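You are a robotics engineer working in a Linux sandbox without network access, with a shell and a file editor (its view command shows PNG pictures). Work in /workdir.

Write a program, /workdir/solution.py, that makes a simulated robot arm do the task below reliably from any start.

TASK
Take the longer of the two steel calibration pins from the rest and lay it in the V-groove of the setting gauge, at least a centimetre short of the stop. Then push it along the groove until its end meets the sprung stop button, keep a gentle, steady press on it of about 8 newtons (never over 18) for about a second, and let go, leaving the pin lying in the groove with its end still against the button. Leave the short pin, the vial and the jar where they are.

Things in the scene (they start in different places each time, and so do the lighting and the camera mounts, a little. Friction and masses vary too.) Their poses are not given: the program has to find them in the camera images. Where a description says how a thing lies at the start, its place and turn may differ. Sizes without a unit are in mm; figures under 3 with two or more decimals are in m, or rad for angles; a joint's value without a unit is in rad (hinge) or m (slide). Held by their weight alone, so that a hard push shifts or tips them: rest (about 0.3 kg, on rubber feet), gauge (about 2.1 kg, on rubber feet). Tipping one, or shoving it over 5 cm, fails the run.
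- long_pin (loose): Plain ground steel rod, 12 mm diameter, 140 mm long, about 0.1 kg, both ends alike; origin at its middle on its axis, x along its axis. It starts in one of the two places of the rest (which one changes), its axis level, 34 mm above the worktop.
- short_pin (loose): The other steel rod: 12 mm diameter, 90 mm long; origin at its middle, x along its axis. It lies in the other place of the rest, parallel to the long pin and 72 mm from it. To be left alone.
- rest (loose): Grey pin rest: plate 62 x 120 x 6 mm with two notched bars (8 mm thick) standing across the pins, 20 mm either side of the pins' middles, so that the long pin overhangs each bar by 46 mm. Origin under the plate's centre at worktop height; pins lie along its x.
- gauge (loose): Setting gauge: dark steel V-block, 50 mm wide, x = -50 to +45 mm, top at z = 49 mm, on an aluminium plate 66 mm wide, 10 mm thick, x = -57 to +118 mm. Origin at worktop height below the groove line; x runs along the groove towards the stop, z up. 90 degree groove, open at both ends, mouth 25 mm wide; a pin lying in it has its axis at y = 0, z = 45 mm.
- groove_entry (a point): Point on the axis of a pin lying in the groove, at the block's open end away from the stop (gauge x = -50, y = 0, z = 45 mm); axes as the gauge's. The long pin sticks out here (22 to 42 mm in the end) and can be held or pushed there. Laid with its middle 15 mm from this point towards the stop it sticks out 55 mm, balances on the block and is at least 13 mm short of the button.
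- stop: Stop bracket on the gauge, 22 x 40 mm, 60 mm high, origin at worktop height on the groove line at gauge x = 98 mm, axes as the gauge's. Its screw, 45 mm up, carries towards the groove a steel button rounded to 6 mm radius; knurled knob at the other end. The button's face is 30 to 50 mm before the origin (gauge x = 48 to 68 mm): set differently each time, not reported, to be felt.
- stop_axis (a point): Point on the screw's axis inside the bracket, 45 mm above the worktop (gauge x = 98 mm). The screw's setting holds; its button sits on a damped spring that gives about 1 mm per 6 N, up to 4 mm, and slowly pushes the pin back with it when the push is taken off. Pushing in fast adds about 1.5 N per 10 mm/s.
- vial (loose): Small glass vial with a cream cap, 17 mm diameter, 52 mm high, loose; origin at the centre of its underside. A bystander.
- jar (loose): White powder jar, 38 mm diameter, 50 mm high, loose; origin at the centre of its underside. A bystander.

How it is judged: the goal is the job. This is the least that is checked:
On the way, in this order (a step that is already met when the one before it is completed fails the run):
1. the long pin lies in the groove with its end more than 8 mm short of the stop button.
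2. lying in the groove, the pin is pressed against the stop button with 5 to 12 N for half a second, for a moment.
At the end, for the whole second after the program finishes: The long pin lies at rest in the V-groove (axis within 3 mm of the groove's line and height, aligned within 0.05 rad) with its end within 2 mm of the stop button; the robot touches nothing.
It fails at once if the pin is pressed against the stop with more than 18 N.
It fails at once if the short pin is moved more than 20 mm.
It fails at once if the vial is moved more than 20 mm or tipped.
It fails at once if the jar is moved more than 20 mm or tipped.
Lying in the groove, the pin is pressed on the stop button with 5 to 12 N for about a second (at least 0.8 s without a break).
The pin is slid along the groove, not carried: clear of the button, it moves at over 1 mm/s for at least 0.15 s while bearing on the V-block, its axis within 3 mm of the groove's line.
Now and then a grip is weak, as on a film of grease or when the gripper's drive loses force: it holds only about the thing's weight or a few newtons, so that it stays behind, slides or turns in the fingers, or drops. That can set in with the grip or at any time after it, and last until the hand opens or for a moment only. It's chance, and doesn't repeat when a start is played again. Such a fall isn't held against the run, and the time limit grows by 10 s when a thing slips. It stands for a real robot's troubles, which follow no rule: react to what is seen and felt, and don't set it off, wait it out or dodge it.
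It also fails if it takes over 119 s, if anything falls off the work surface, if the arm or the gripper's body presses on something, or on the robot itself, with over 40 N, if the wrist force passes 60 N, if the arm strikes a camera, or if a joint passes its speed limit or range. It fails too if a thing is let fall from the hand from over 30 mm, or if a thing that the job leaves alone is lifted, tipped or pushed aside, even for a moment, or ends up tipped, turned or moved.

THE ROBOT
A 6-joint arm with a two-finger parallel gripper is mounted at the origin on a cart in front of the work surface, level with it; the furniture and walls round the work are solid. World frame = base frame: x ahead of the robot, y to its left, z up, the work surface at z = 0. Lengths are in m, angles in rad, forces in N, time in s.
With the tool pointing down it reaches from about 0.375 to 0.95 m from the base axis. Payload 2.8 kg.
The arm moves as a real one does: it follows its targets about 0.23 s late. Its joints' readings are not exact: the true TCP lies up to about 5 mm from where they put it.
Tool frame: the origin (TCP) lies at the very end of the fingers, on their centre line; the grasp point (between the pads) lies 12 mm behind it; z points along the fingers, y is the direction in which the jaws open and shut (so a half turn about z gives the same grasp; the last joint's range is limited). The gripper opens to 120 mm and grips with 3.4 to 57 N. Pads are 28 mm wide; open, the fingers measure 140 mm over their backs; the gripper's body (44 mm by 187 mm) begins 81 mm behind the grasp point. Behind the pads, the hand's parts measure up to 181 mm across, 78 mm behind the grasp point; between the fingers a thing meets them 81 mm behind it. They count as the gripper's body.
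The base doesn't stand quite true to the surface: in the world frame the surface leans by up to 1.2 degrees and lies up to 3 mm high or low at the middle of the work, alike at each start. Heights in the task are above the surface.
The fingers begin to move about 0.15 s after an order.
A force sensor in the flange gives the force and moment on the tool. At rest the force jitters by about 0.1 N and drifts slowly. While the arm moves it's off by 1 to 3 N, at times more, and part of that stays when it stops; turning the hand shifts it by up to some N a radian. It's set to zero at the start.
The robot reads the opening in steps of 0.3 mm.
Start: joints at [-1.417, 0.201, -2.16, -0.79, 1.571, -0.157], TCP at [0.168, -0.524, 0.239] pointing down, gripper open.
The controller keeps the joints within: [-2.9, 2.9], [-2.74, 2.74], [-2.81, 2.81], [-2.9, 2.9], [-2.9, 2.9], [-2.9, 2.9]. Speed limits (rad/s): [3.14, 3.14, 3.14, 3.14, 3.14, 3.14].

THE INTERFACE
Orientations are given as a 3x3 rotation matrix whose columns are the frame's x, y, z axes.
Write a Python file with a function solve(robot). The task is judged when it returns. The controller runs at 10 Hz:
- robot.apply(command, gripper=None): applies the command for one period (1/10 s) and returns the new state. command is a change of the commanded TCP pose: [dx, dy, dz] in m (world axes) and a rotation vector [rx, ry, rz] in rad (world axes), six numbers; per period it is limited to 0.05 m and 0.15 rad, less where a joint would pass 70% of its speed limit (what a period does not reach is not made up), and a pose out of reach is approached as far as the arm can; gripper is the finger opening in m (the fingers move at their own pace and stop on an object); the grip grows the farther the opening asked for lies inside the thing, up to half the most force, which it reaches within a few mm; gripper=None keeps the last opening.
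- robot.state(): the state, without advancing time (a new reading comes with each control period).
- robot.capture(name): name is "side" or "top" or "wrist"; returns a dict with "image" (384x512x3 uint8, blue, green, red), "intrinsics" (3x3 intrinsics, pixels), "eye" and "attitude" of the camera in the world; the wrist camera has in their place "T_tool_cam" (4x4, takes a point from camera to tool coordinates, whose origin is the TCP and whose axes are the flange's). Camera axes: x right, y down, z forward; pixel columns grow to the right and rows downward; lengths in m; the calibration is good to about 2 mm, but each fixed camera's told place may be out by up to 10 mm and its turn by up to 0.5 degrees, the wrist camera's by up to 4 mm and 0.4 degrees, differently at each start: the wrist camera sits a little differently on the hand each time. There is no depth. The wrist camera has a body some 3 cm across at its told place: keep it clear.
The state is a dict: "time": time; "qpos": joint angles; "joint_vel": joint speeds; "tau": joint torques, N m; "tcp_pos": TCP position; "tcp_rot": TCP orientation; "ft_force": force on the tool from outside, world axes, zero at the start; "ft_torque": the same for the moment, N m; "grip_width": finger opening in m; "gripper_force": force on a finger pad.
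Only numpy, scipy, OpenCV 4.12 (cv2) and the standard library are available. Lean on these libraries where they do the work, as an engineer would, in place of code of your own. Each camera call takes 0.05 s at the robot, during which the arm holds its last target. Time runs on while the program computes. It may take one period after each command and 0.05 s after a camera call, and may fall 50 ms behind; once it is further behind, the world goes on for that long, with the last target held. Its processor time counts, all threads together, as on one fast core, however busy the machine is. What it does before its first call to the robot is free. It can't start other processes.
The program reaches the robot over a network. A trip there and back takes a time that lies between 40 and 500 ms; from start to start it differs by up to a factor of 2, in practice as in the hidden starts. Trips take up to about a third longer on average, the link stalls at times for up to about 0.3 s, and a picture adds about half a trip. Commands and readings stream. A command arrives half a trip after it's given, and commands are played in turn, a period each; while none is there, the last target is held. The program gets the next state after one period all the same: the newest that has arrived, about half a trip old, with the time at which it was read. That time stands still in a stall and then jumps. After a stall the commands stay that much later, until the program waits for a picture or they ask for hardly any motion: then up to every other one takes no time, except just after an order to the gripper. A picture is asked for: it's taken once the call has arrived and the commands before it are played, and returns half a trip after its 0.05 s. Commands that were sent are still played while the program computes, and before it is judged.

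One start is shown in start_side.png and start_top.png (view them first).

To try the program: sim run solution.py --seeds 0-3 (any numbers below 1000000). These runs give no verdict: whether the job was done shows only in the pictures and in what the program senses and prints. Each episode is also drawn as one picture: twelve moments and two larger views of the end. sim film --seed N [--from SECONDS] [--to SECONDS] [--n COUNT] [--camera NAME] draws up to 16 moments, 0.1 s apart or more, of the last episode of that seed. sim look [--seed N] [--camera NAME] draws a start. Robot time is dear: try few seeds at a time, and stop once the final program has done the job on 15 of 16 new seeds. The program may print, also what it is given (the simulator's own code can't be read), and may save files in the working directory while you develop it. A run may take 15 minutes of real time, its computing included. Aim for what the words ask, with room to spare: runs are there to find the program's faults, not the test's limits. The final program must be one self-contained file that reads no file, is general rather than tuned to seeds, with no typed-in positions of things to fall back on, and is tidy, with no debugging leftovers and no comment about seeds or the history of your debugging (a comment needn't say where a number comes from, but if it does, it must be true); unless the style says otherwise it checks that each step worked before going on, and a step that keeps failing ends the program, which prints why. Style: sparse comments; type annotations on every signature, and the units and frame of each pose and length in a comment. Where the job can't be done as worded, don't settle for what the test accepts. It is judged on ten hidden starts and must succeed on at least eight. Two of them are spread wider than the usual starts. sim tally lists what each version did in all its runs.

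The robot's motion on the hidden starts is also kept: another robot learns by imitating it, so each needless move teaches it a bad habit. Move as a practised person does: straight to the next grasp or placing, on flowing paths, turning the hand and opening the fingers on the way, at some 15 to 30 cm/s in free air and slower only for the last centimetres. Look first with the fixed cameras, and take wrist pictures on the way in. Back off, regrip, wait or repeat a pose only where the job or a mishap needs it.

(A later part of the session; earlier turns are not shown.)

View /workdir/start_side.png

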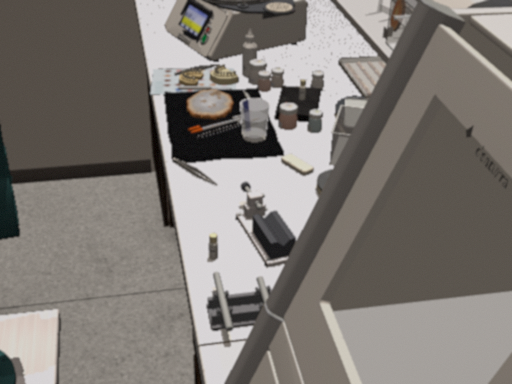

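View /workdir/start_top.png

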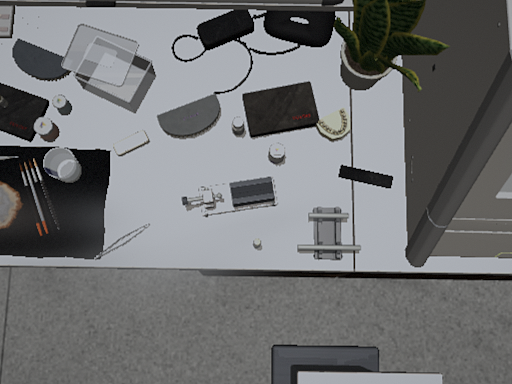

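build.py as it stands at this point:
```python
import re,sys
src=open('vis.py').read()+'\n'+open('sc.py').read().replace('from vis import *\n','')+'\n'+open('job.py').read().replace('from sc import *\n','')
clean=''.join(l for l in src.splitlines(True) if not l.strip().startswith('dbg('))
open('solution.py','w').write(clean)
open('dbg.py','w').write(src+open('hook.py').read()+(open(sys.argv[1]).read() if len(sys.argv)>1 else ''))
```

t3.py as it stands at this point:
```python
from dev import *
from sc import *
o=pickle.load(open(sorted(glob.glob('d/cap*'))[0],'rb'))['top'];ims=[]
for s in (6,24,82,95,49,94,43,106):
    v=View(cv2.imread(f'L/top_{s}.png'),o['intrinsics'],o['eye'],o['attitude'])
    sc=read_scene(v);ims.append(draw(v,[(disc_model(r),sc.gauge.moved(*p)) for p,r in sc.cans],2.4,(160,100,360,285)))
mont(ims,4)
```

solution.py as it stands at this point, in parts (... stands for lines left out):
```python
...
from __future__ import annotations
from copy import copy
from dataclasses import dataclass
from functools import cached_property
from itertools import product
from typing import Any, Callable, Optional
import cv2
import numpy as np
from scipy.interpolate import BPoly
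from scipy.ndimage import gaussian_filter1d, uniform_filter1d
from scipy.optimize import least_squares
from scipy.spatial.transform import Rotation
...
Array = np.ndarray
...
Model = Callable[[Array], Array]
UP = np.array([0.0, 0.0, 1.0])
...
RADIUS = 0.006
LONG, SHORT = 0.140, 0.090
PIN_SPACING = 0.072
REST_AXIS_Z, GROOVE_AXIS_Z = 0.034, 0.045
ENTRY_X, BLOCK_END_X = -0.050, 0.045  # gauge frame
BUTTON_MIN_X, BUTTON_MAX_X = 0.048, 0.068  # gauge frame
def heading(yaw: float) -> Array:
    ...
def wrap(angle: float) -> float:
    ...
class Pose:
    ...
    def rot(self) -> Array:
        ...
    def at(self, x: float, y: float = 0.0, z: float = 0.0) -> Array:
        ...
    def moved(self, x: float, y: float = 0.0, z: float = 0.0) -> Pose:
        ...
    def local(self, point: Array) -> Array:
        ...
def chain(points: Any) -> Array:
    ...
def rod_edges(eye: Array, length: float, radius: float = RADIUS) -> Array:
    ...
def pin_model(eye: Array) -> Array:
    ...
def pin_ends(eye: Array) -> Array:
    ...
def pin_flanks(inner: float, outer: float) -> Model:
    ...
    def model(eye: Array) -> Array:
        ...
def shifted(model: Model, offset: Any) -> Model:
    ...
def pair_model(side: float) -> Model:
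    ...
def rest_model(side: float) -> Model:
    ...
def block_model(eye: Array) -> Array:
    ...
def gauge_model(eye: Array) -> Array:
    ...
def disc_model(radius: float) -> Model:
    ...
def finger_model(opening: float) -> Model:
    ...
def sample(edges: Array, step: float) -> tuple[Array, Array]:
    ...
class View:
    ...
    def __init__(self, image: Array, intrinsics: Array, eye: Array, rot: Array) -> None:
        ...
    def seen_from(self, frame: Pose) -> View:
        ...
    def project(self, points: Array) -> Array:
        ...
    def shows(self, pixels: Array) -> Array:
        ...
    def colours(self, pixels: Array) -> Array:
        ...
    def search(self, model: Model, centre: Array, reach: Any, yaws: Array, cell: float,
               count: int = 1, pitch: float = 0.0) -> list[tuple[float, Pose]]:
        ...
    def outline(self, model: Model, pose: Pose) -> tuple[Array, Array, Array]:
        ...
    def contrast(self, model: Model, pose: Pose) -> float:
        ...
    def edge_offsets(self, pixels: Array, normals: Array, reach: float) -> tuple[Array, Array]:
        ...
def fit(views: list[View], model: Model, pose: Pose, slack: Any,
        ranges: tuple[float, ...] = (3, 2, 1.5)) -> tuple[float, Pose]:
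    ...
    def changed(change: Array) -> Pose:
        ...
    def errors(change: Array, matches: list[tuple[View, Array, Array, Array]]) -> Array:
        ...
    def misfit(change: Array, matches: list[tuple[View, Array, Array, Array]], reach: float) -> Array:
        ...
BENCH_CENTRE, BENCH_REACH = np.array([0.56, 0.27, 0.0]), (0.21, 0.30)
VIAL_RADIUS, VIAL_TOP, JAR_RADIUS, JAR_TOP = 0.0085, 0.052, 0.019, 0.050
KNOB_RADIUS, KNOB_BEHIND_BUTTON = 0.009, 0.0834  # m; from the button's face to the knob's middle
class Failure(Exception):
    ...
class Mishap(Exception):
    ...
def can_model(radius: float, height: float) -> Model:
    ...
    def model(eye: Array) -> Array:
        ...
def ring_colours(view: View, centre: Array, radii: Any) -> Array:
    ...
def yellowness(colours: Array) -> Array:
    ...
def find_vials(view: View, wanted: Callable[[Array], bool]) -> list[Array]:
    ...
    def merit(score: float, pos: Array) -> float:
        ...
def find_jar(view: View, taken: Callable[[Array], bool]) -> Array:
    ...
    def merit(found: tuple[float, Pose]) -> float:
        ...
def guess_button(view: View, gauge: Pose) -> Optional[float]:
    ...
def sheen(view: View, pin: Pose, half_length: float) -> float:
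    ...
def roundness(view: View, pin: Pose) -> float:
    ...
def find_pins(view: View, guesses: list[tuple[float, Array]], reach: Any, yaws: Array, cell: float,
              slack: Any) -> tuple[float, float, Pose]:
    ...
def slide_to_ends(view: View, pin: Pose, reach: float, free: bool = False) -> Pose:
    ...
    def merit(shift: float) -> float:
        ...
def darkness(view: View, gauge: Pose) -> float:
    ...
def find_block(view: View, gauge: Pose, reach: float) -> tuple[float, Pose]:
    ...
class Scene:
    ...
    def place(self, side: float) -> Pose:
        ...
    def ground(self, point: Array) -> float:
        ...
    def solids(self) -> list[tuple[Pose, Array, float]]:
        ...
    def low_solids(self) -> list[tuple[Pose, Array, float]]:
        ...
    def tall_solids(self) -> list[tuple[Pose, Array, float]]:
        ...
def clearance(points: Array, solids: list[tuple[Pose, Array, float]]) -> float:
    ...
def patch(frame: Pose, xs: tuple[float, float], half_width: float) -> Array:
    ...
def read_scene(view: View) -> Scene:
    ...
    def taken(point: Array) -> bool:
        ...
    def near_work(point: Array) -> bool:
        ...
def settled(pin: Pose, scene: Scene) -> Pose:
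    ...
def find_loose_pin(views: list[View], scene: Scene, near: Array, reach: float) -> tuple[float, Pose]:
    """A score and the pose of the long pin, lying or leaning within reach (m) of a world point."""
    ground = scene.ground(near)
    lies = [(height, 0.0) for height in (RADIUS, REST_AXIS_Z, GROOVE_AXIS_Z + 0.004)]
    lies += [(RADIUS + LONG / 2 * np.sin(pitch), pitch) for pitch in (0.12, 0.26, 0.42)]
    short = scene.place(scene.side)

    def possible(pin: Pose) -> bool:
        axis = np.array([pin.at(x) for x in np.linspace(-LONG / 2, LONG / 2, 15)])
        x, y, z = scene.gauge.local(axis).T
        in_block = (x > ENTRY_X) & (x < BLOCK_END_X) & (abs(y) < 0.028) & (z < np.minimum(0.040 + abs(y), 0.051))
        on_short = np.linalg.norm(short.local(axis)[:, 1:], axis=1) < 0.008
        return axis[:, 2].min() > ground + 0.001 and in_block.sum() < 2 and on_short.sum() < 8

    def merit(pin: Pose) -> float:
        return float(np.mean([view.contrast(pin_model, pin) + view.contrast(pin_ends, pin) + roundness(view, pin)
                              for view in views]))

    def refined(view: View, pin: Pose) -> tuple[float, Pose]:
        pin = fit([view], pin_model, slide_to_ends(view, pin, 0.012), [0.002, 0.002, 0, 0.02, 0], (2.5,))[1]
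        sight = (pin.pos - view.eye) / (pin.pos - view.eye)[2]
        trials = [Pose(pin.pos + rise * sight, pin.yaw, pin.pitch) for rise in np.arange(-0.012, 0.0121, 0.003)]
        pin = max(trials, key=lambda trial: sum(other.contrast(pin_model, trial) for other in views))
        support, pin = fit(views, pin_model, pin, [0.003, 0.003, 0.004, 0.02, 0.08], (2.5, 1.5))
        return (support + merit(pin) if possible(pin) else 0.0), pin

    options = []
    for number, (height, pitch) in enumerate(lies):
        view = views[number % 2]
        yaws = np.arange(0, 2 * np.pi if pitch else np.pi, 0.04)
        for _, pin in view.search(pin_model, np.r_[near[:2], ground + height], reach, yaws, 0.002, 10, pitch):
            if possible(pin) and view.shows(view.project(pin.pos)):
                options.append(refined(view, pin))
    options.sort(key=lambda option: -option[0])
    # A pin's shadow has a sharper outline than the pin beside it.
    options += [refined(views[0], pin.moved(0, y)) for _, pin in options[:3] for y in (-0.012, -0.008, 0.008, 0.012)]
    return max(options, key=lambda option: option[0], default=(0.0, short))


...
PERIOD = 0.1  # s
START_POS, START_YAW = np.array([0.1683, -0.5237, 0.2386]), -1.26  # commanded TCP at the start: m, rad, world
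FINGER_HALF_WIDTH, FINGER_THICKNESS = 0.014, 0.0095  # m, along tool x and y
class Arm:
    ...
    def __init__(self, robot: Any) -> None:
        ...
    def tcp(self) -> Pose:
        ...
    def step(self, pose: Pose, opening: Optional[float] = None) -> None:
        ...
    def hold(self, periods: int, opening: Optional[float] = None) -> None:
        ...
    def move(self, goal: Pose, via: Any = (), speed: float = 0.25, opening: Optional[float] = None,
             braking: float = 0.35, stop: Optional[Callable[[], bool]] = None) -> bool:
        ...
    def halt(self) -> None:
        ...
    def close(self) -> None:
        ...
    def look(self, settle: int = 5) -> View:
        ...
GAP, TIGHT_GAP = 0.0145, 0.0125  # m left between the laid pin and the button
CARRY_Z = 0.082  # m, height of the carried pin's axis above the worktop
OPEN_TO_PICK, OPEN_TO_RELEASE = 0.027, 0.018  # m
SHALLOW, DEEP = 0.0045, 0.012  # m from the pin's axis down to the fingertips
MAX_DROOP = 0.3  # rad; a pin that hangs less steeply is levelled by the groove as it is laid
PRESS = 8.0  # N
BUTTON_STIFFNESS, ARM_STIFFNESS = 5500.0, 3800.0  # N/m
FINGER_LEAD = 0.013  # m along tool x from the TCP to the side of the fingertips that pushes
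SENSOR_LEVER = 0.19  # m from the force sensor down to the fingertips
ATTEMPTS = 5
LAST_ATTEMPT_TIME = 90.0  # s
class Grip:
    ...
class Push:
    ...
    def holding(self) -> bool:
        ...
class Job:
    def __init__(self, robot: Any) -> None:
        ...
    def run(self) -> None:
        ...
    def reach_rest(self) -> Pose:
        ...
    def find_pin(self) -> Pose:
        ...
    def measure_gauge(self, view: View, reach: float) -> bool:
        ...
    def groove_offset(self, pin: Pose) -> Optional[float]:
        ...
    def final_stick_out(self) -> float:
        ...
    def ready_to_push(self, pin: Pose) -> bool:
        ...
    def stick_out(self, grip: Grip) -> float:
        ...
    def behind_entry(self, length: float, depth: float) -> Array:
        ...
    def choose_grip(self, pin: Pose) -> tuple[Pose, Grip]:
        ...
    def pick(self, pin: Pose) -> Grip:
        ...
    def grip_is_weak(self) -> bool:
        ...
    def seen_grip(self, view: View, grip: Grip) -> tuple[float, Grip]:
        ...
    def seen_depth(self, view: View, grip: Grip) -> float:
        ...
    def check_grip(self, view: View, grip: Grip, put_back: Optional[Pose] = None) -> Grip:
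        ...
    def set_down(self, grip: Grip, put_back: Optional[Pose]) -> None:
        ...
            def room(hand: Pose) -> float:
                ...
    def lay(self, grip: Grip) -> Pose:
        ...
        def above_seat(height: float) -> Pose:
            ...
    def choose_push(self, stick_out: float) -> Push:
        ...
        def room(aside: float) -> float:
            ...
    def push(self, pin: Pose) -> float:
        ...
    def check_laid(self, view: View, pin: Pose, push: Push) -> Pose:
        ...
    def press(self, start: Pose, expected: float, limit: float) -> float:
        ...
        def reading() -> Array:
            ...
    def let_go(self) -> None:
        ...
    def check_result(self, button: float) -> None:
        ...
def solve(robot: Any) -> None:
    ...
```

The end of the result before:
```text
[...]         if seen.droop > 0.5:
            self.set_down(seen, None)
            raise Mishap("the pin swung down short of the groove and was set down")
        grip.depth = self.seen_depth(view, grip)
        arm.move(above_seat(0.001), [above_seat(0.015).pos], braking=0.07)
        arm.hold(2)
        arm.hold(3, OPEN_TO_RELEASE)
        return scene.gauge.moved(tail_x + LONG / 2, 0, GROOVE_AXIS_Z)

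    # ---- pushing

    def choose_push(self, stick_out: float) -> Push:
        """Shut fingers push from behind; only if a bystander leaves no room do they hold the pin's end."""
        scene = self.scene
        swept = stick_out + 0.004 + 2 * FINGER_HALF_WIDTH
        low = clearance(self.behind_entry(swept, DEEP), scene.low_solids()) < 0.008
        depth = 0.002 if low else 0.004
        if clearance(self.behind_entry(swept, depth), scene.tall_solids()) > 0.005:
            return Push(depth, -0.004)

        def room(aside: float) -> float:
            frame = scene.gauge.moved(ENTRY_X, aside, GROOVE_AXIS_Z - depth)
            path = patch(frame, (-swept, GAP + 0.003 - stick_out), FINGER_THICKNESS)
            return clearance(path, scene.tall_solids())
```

```bash
cd /workdir && sed -i "s/# A pin's shadow has a sharper outline/# A pin's shadow can have a sharper outline/" sc.py && python build.py && md5sum solution.py && sim run solution.py --seeds 200-207
```

```text
e2b933e9c5d6f6f92a0d8e92f71884e1  solution.py
seed 200: ran (26.17 s, 1.0 s of it while the program computed)
  peaks (forces smoothed over 0.04 s; joint_speed as a share of its limit): {'wrist_N': 9.86, 'joint_speed': 0.34}
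  printed:
    Done: the pin lies in the groove against the button.
seed 201: ran (24.54 s, 1.05 s of it while the program computed)
  peaks (forces smoothed over 0.04 s; joint_speed as a share of its limit): {'wrist_N': 8.64, 'joint_speed': 0.35}
  printed:
    Done: the pin lies in the groove against the button.
seed 202: ran (26.5 s, 1.02 s of it while the program computed)
  peaks (forces smoothed over 0.04 s; joint_speed as a share of its limit): {'wrist_N': 9.02, 'joint_speed': 0.25}
  printed:
    Done: the pin lies in the groove against the button.
seed 203: ran (25.96 s, 1.03 s of it while the program computed)
  peaks (forces smoothed over 0.04 s; joint_speed as a share of its limit): {'wrist_N': 9.72, 'joint_speed': 0.39}
  printed:
    Done: the pin lies in the groove against the button.
seed 204: ran (24.66 s, 1.01 s of it while the program computed)
  peaks (forces smoothed over 0.04 s; joint_speed as a share of its limit): {'wrist_N': 8.75, 'joint_speed': 0.35}
  printed:
    Done: the pin lies in the groove against the button.
seed 205: ran (24.27 s, 1.01 s of it while the program computed)
  peaks (forces smoothed over 0.04 s; joint_speed as a share of its limit): {'wrist_N': 9.87, 'joint_speed': 0.31}
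  printed:
    Done: the pin lies in the groove against the button.
seed 206: ran (23.43 s, 0.99 s of it while the program computed)
  peaks (forces smoothed over 0.04 s; joint_speed as a share of its limit): {'wrist_N': 9.73, 'joint_speed': 0.31}
  printed:
    Done: the pin lies in the groove against the button.
seed 207: ran (24.34 s, 0.99 s of it while the program computed)
  peaks (forces smoothed over 0.04 s; joint_speed as a share of its limit): {'wrist_N': 9.11, 'joint_speed': 0.29}
  printed:
    Done: the pin lies in the groove against the button.
seed 200 drawn, picture: /workdir/pics/film_54_200.png
seed 201 drawn, picture: /workdir/pics/film_54_201.png
seed 202 drawn, picture: /workdir/pics/film_54_202.png
seed 203 drawn, picture: /workdir/pics/film_54_203.png
seed 204 drawn, picture: /workdir/pics/film_54_204.png
seed 205 drawn, picture: /workdir/pics/film_54_205.png
seed 206 drawn, picture: /workdir/pics/film_54_206.png
seed 207 drawn, picture: /workdir/pics/film_54_207.png
8 run
```

```bash
cd /workdir && sim tally | tail -3
```

View /workdir/pics/film_54_202.png

```text
version 17, dbg.py: 1 runs, on seeds 24; peak wrist force 9 N, highest fall 1 mm, largest shift of a thing to be left alone 86 mm
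version 18, dbg.py: 6 runs, on seeds 30-35; peak wrist force 10 N, highest fall 0 mm, largest shift of a thing to be left alone 0 mm
version 19, solution.py as it stands: 8 runs, on seeds 200-207; peak wrist force 10 N, highest fall 0 mm, largest shift of a thing to be left alone 0 mm
```

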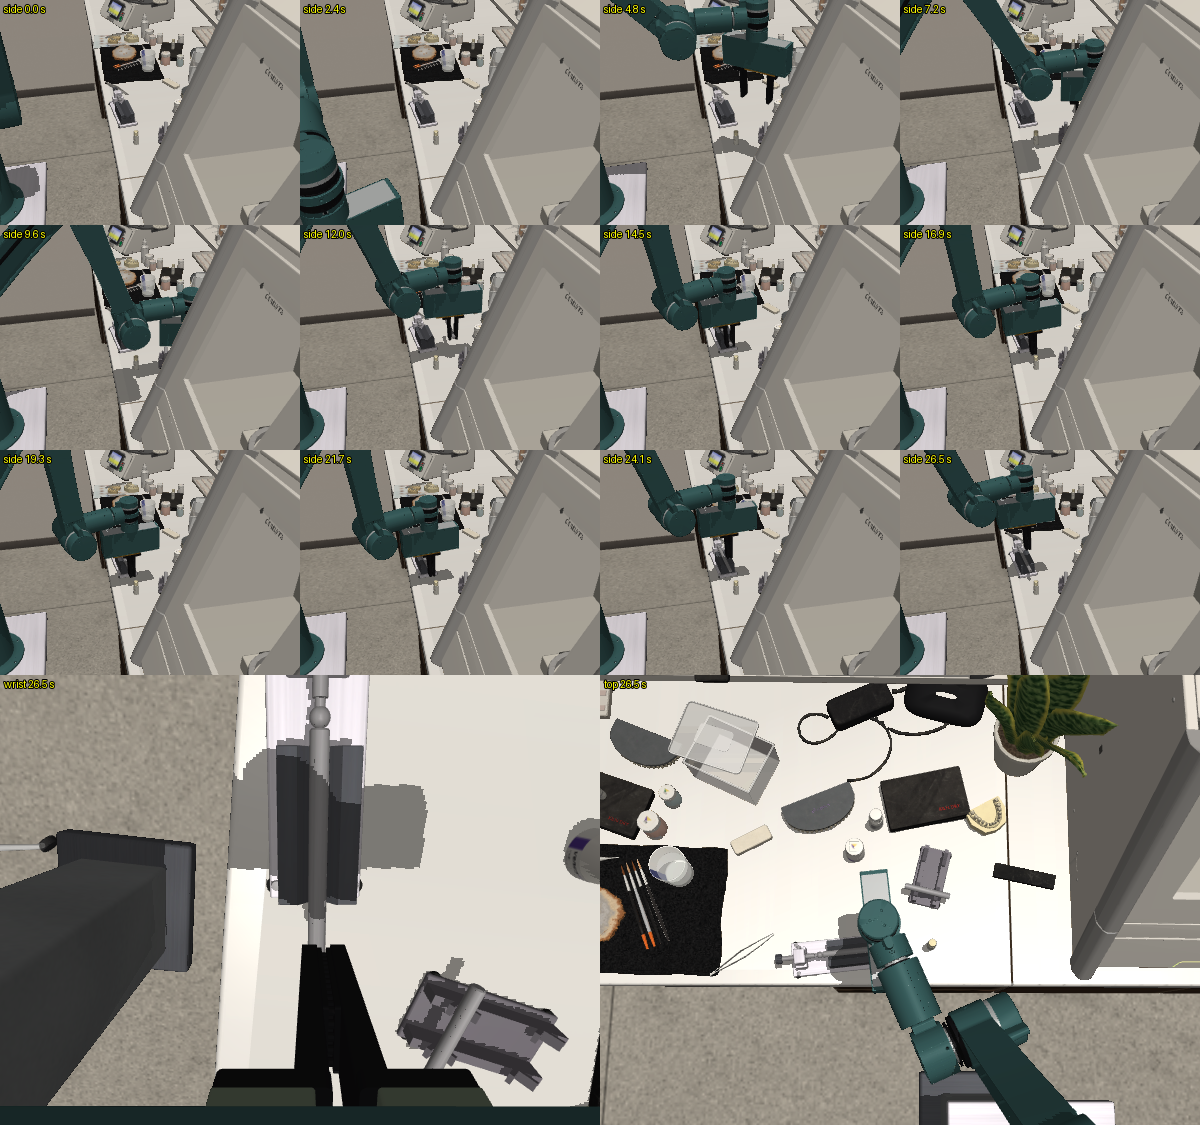

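```bash
cd /workdir && sim run solution.py --seeds 208-215 | grep -v "printed\|drawn"; sim tally | tail -12; python - <<'E'
import cv2,glob,numpy as np
ims=[]
for s in range(200,216):
    im=cv2.imread(sorted(glob.glob(f'pics/film_*_{s}.png'))[-1])
    c=cv2.resize(im[675:975,230:410],None,fx=1.4,fy=1.4,interpolation=cv2.INTER_CUBIC);cv2.putText(c,str(s),(4,18),0,.6,(0,0,255),2);ims.append(c)
cv2.imwrite('m.png',np.vstack([np.hstack(ims[:8]),np.hstack(ims[8:])]))
E
```

View /workdir/m.png

```text
seed 208: ran (26.04 s, 0.99 s of it while the program computed)
  peaks (forces smoothed over 0.04 s; joint_speed as a share of its limit): {'wrist_N': 9.93, 'joint_speed': 0.31}
    Done: the pin lies in the groove against the button.
seed 209: ran (24.49 s, 0.97 s of it while the program computed)
  peaks (forces smoothed over 0.04 s; joint_speed as a share of its limit): {'wrist_N': 9.47, 'joint_speed': 0.33}
    Done: the pin lies in the groove against the button.
seed 210: ran (26.73 s, 1.04 s of it while the program computed)
  peaks (forces smoothed over 0.04 s; joint_speed as a share of its limit): {'wrist_N': 23.35, 'joint_speed': 0.28}
    Done: the pin lies in the groove against the button.
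seed 211: ran (25.32 s, 1.02 s of it while the program computed)
  peaks (forces smoothed over 0.04 s; joint_speed as a share of its limit): {'wrist_N': 8.48, 'joint_speed': 0.32}
    Done: the pin lies in the groove against the button.
seed 212: ran (27.62 s, 0.98 s of it while the program computed)
  peaks (forces smoothed over 0.04 s; joint_speed as a share of its limit): {'wrist_N': 8.63, 'joint_speed': 0.33}
    Done: the pin lies in the groove against the button.
seed 213: ran (26.15 s, 1.01 s of it while the program computed)
  peaks (forces smoothed over 0.04 s; joint_speed as a share of its limit): {'wrist_N': 8.81, 'joint_speed': 0.27}
    Done: the pin lies in the groove against the button.
seed 214: ran (25.49 s, 1.0 s of it while the program computed)
  peaks (forces smoothed over 0.04 s; joint_speed as a share of its limit): {'wrist_N': 8.35, 'joint_speed': 0.3}
    Done: the pin lies in the groove against the button.
seed 215: ran (24.3 s, 1.02 s of it while the program computed)
  peaks (forces smoothed over 0.04 s; joint_speed as a share of its limit): {'wrist_N': 8.39, 'joint_speed': 0.35}
    Done: the pin lies in the groove against the button.
8 run
version 8, dbg.py: 1 runs, on seeds 24; peak wrist force 9 N, highest fall 1 mm, largest shift of a thing to be left alone 79 mm
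version 9, dbg.py: 1 runs, on seeds 25; peak wrist force 2 N, highest fall 23 mm, largest shift of a thing to be left alone 0 mm
version 10, dbg.py: 1 runs, on seeds 25; peak wrist force 37 N, highest fall 616 mm, largest shift of a thing to be left alone 890 mm
version 11, dbg.py: 1 runs, on seeds 24; peak wrist force 9 N, highest fall 2 mm, largest shift of a thing to be left alone 76 mm
version 12, dbg.py: 1 runs, on seeds 25; peak wrist force 9 N, highest fall 22 mm, largest shift of a thing to be left alone 0 mm
version 13, dbg.py: 1 runs, on seeds 26; peak wrist force 50 N, highest fall 13 mm, largest shift of a thing to be left alone 3 mm
version 14, dbg.py: 1 runs, on seeds 27; peak wrist force 26 N, highest fall 11 mm, largest shift of a thing to be left alone 0 mm
version 15, dbg.py: 1 runs, on seeds 26; peak wrist force 22 N, highest fall 0 mm, largest shift of a thing to be left alone 2 mm
version 16, dbg.py: 1 runs, on seeds 28; peak wrist force 10 N, highest fall 4 mm, largest shift of a thing to be left alone 0 mm
version 17, dbg.py: 1 runs, on seeds 24; peak wrist force 9 N, highest fall 1 mm, largest shift of a thing to be left alone 86 mm
version 18, dbg.py: 6 runs, on seeds 30-35; peak wrist force 10 N, highest fall 0 mm, largest shift of a thing to be left alone 0 mm
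version 19, solution.py as it stands: 16 runs, on seeds 200-215; peak wrist force 23 N, highest fall 0 mm, largest shift of a thing to be left alone 65 mm
```

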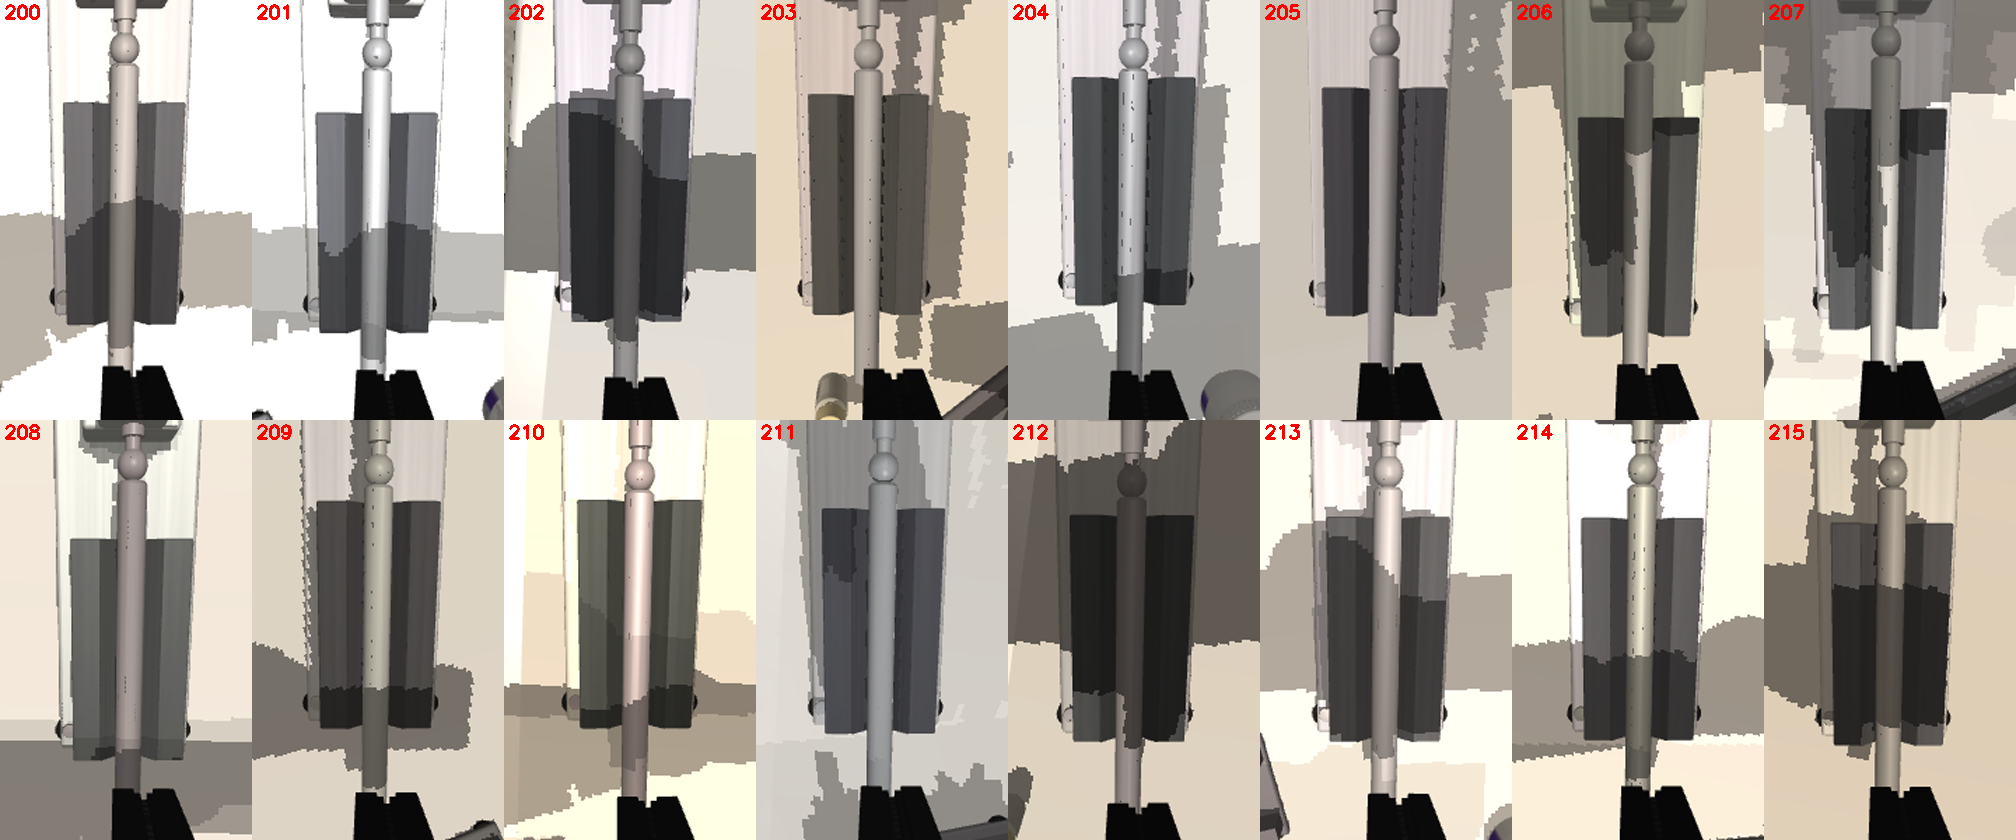

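```bash
cd /workdir && python - <<'E'
import cv2,glob,numpy as np,subprocess
ims=[]
for s in range(208,216):
    im=cv2.imread(sorted(glob.glob(f'pics/film_*_{s}.png'))[-1])[675:,600:]
    p=subprocess.run(f'sim look --seed {s} --camera top',shell=True,capture_output=True,text=True).stdout.split()[-1]
    a=cv2.imread(p);cv2.imwrite(f'L/top_{s}.png',a);a=cv2.resize(a,(600,450))
    for q in (a,im):
        c=cv2.resize(q[130:330,170:440],None,fx=1.8,fy=1.8,interpolation=cv2.INTER_CUBIC);cv2.putText(c,str(s),(4,18),0,.6,(0,0,255),2);ims.append(c)
cv2.imwrite('m.png',np.vstack([np.hstack(ims[i:i+4]) for i in range(0,16,4)]))
E
sim film --seed 210 --from 12 --to 19.5 --n 16 --camera wrist
```

View /workdir/m.png

```text
picture: /workdir/pics/part_3_210.png
```

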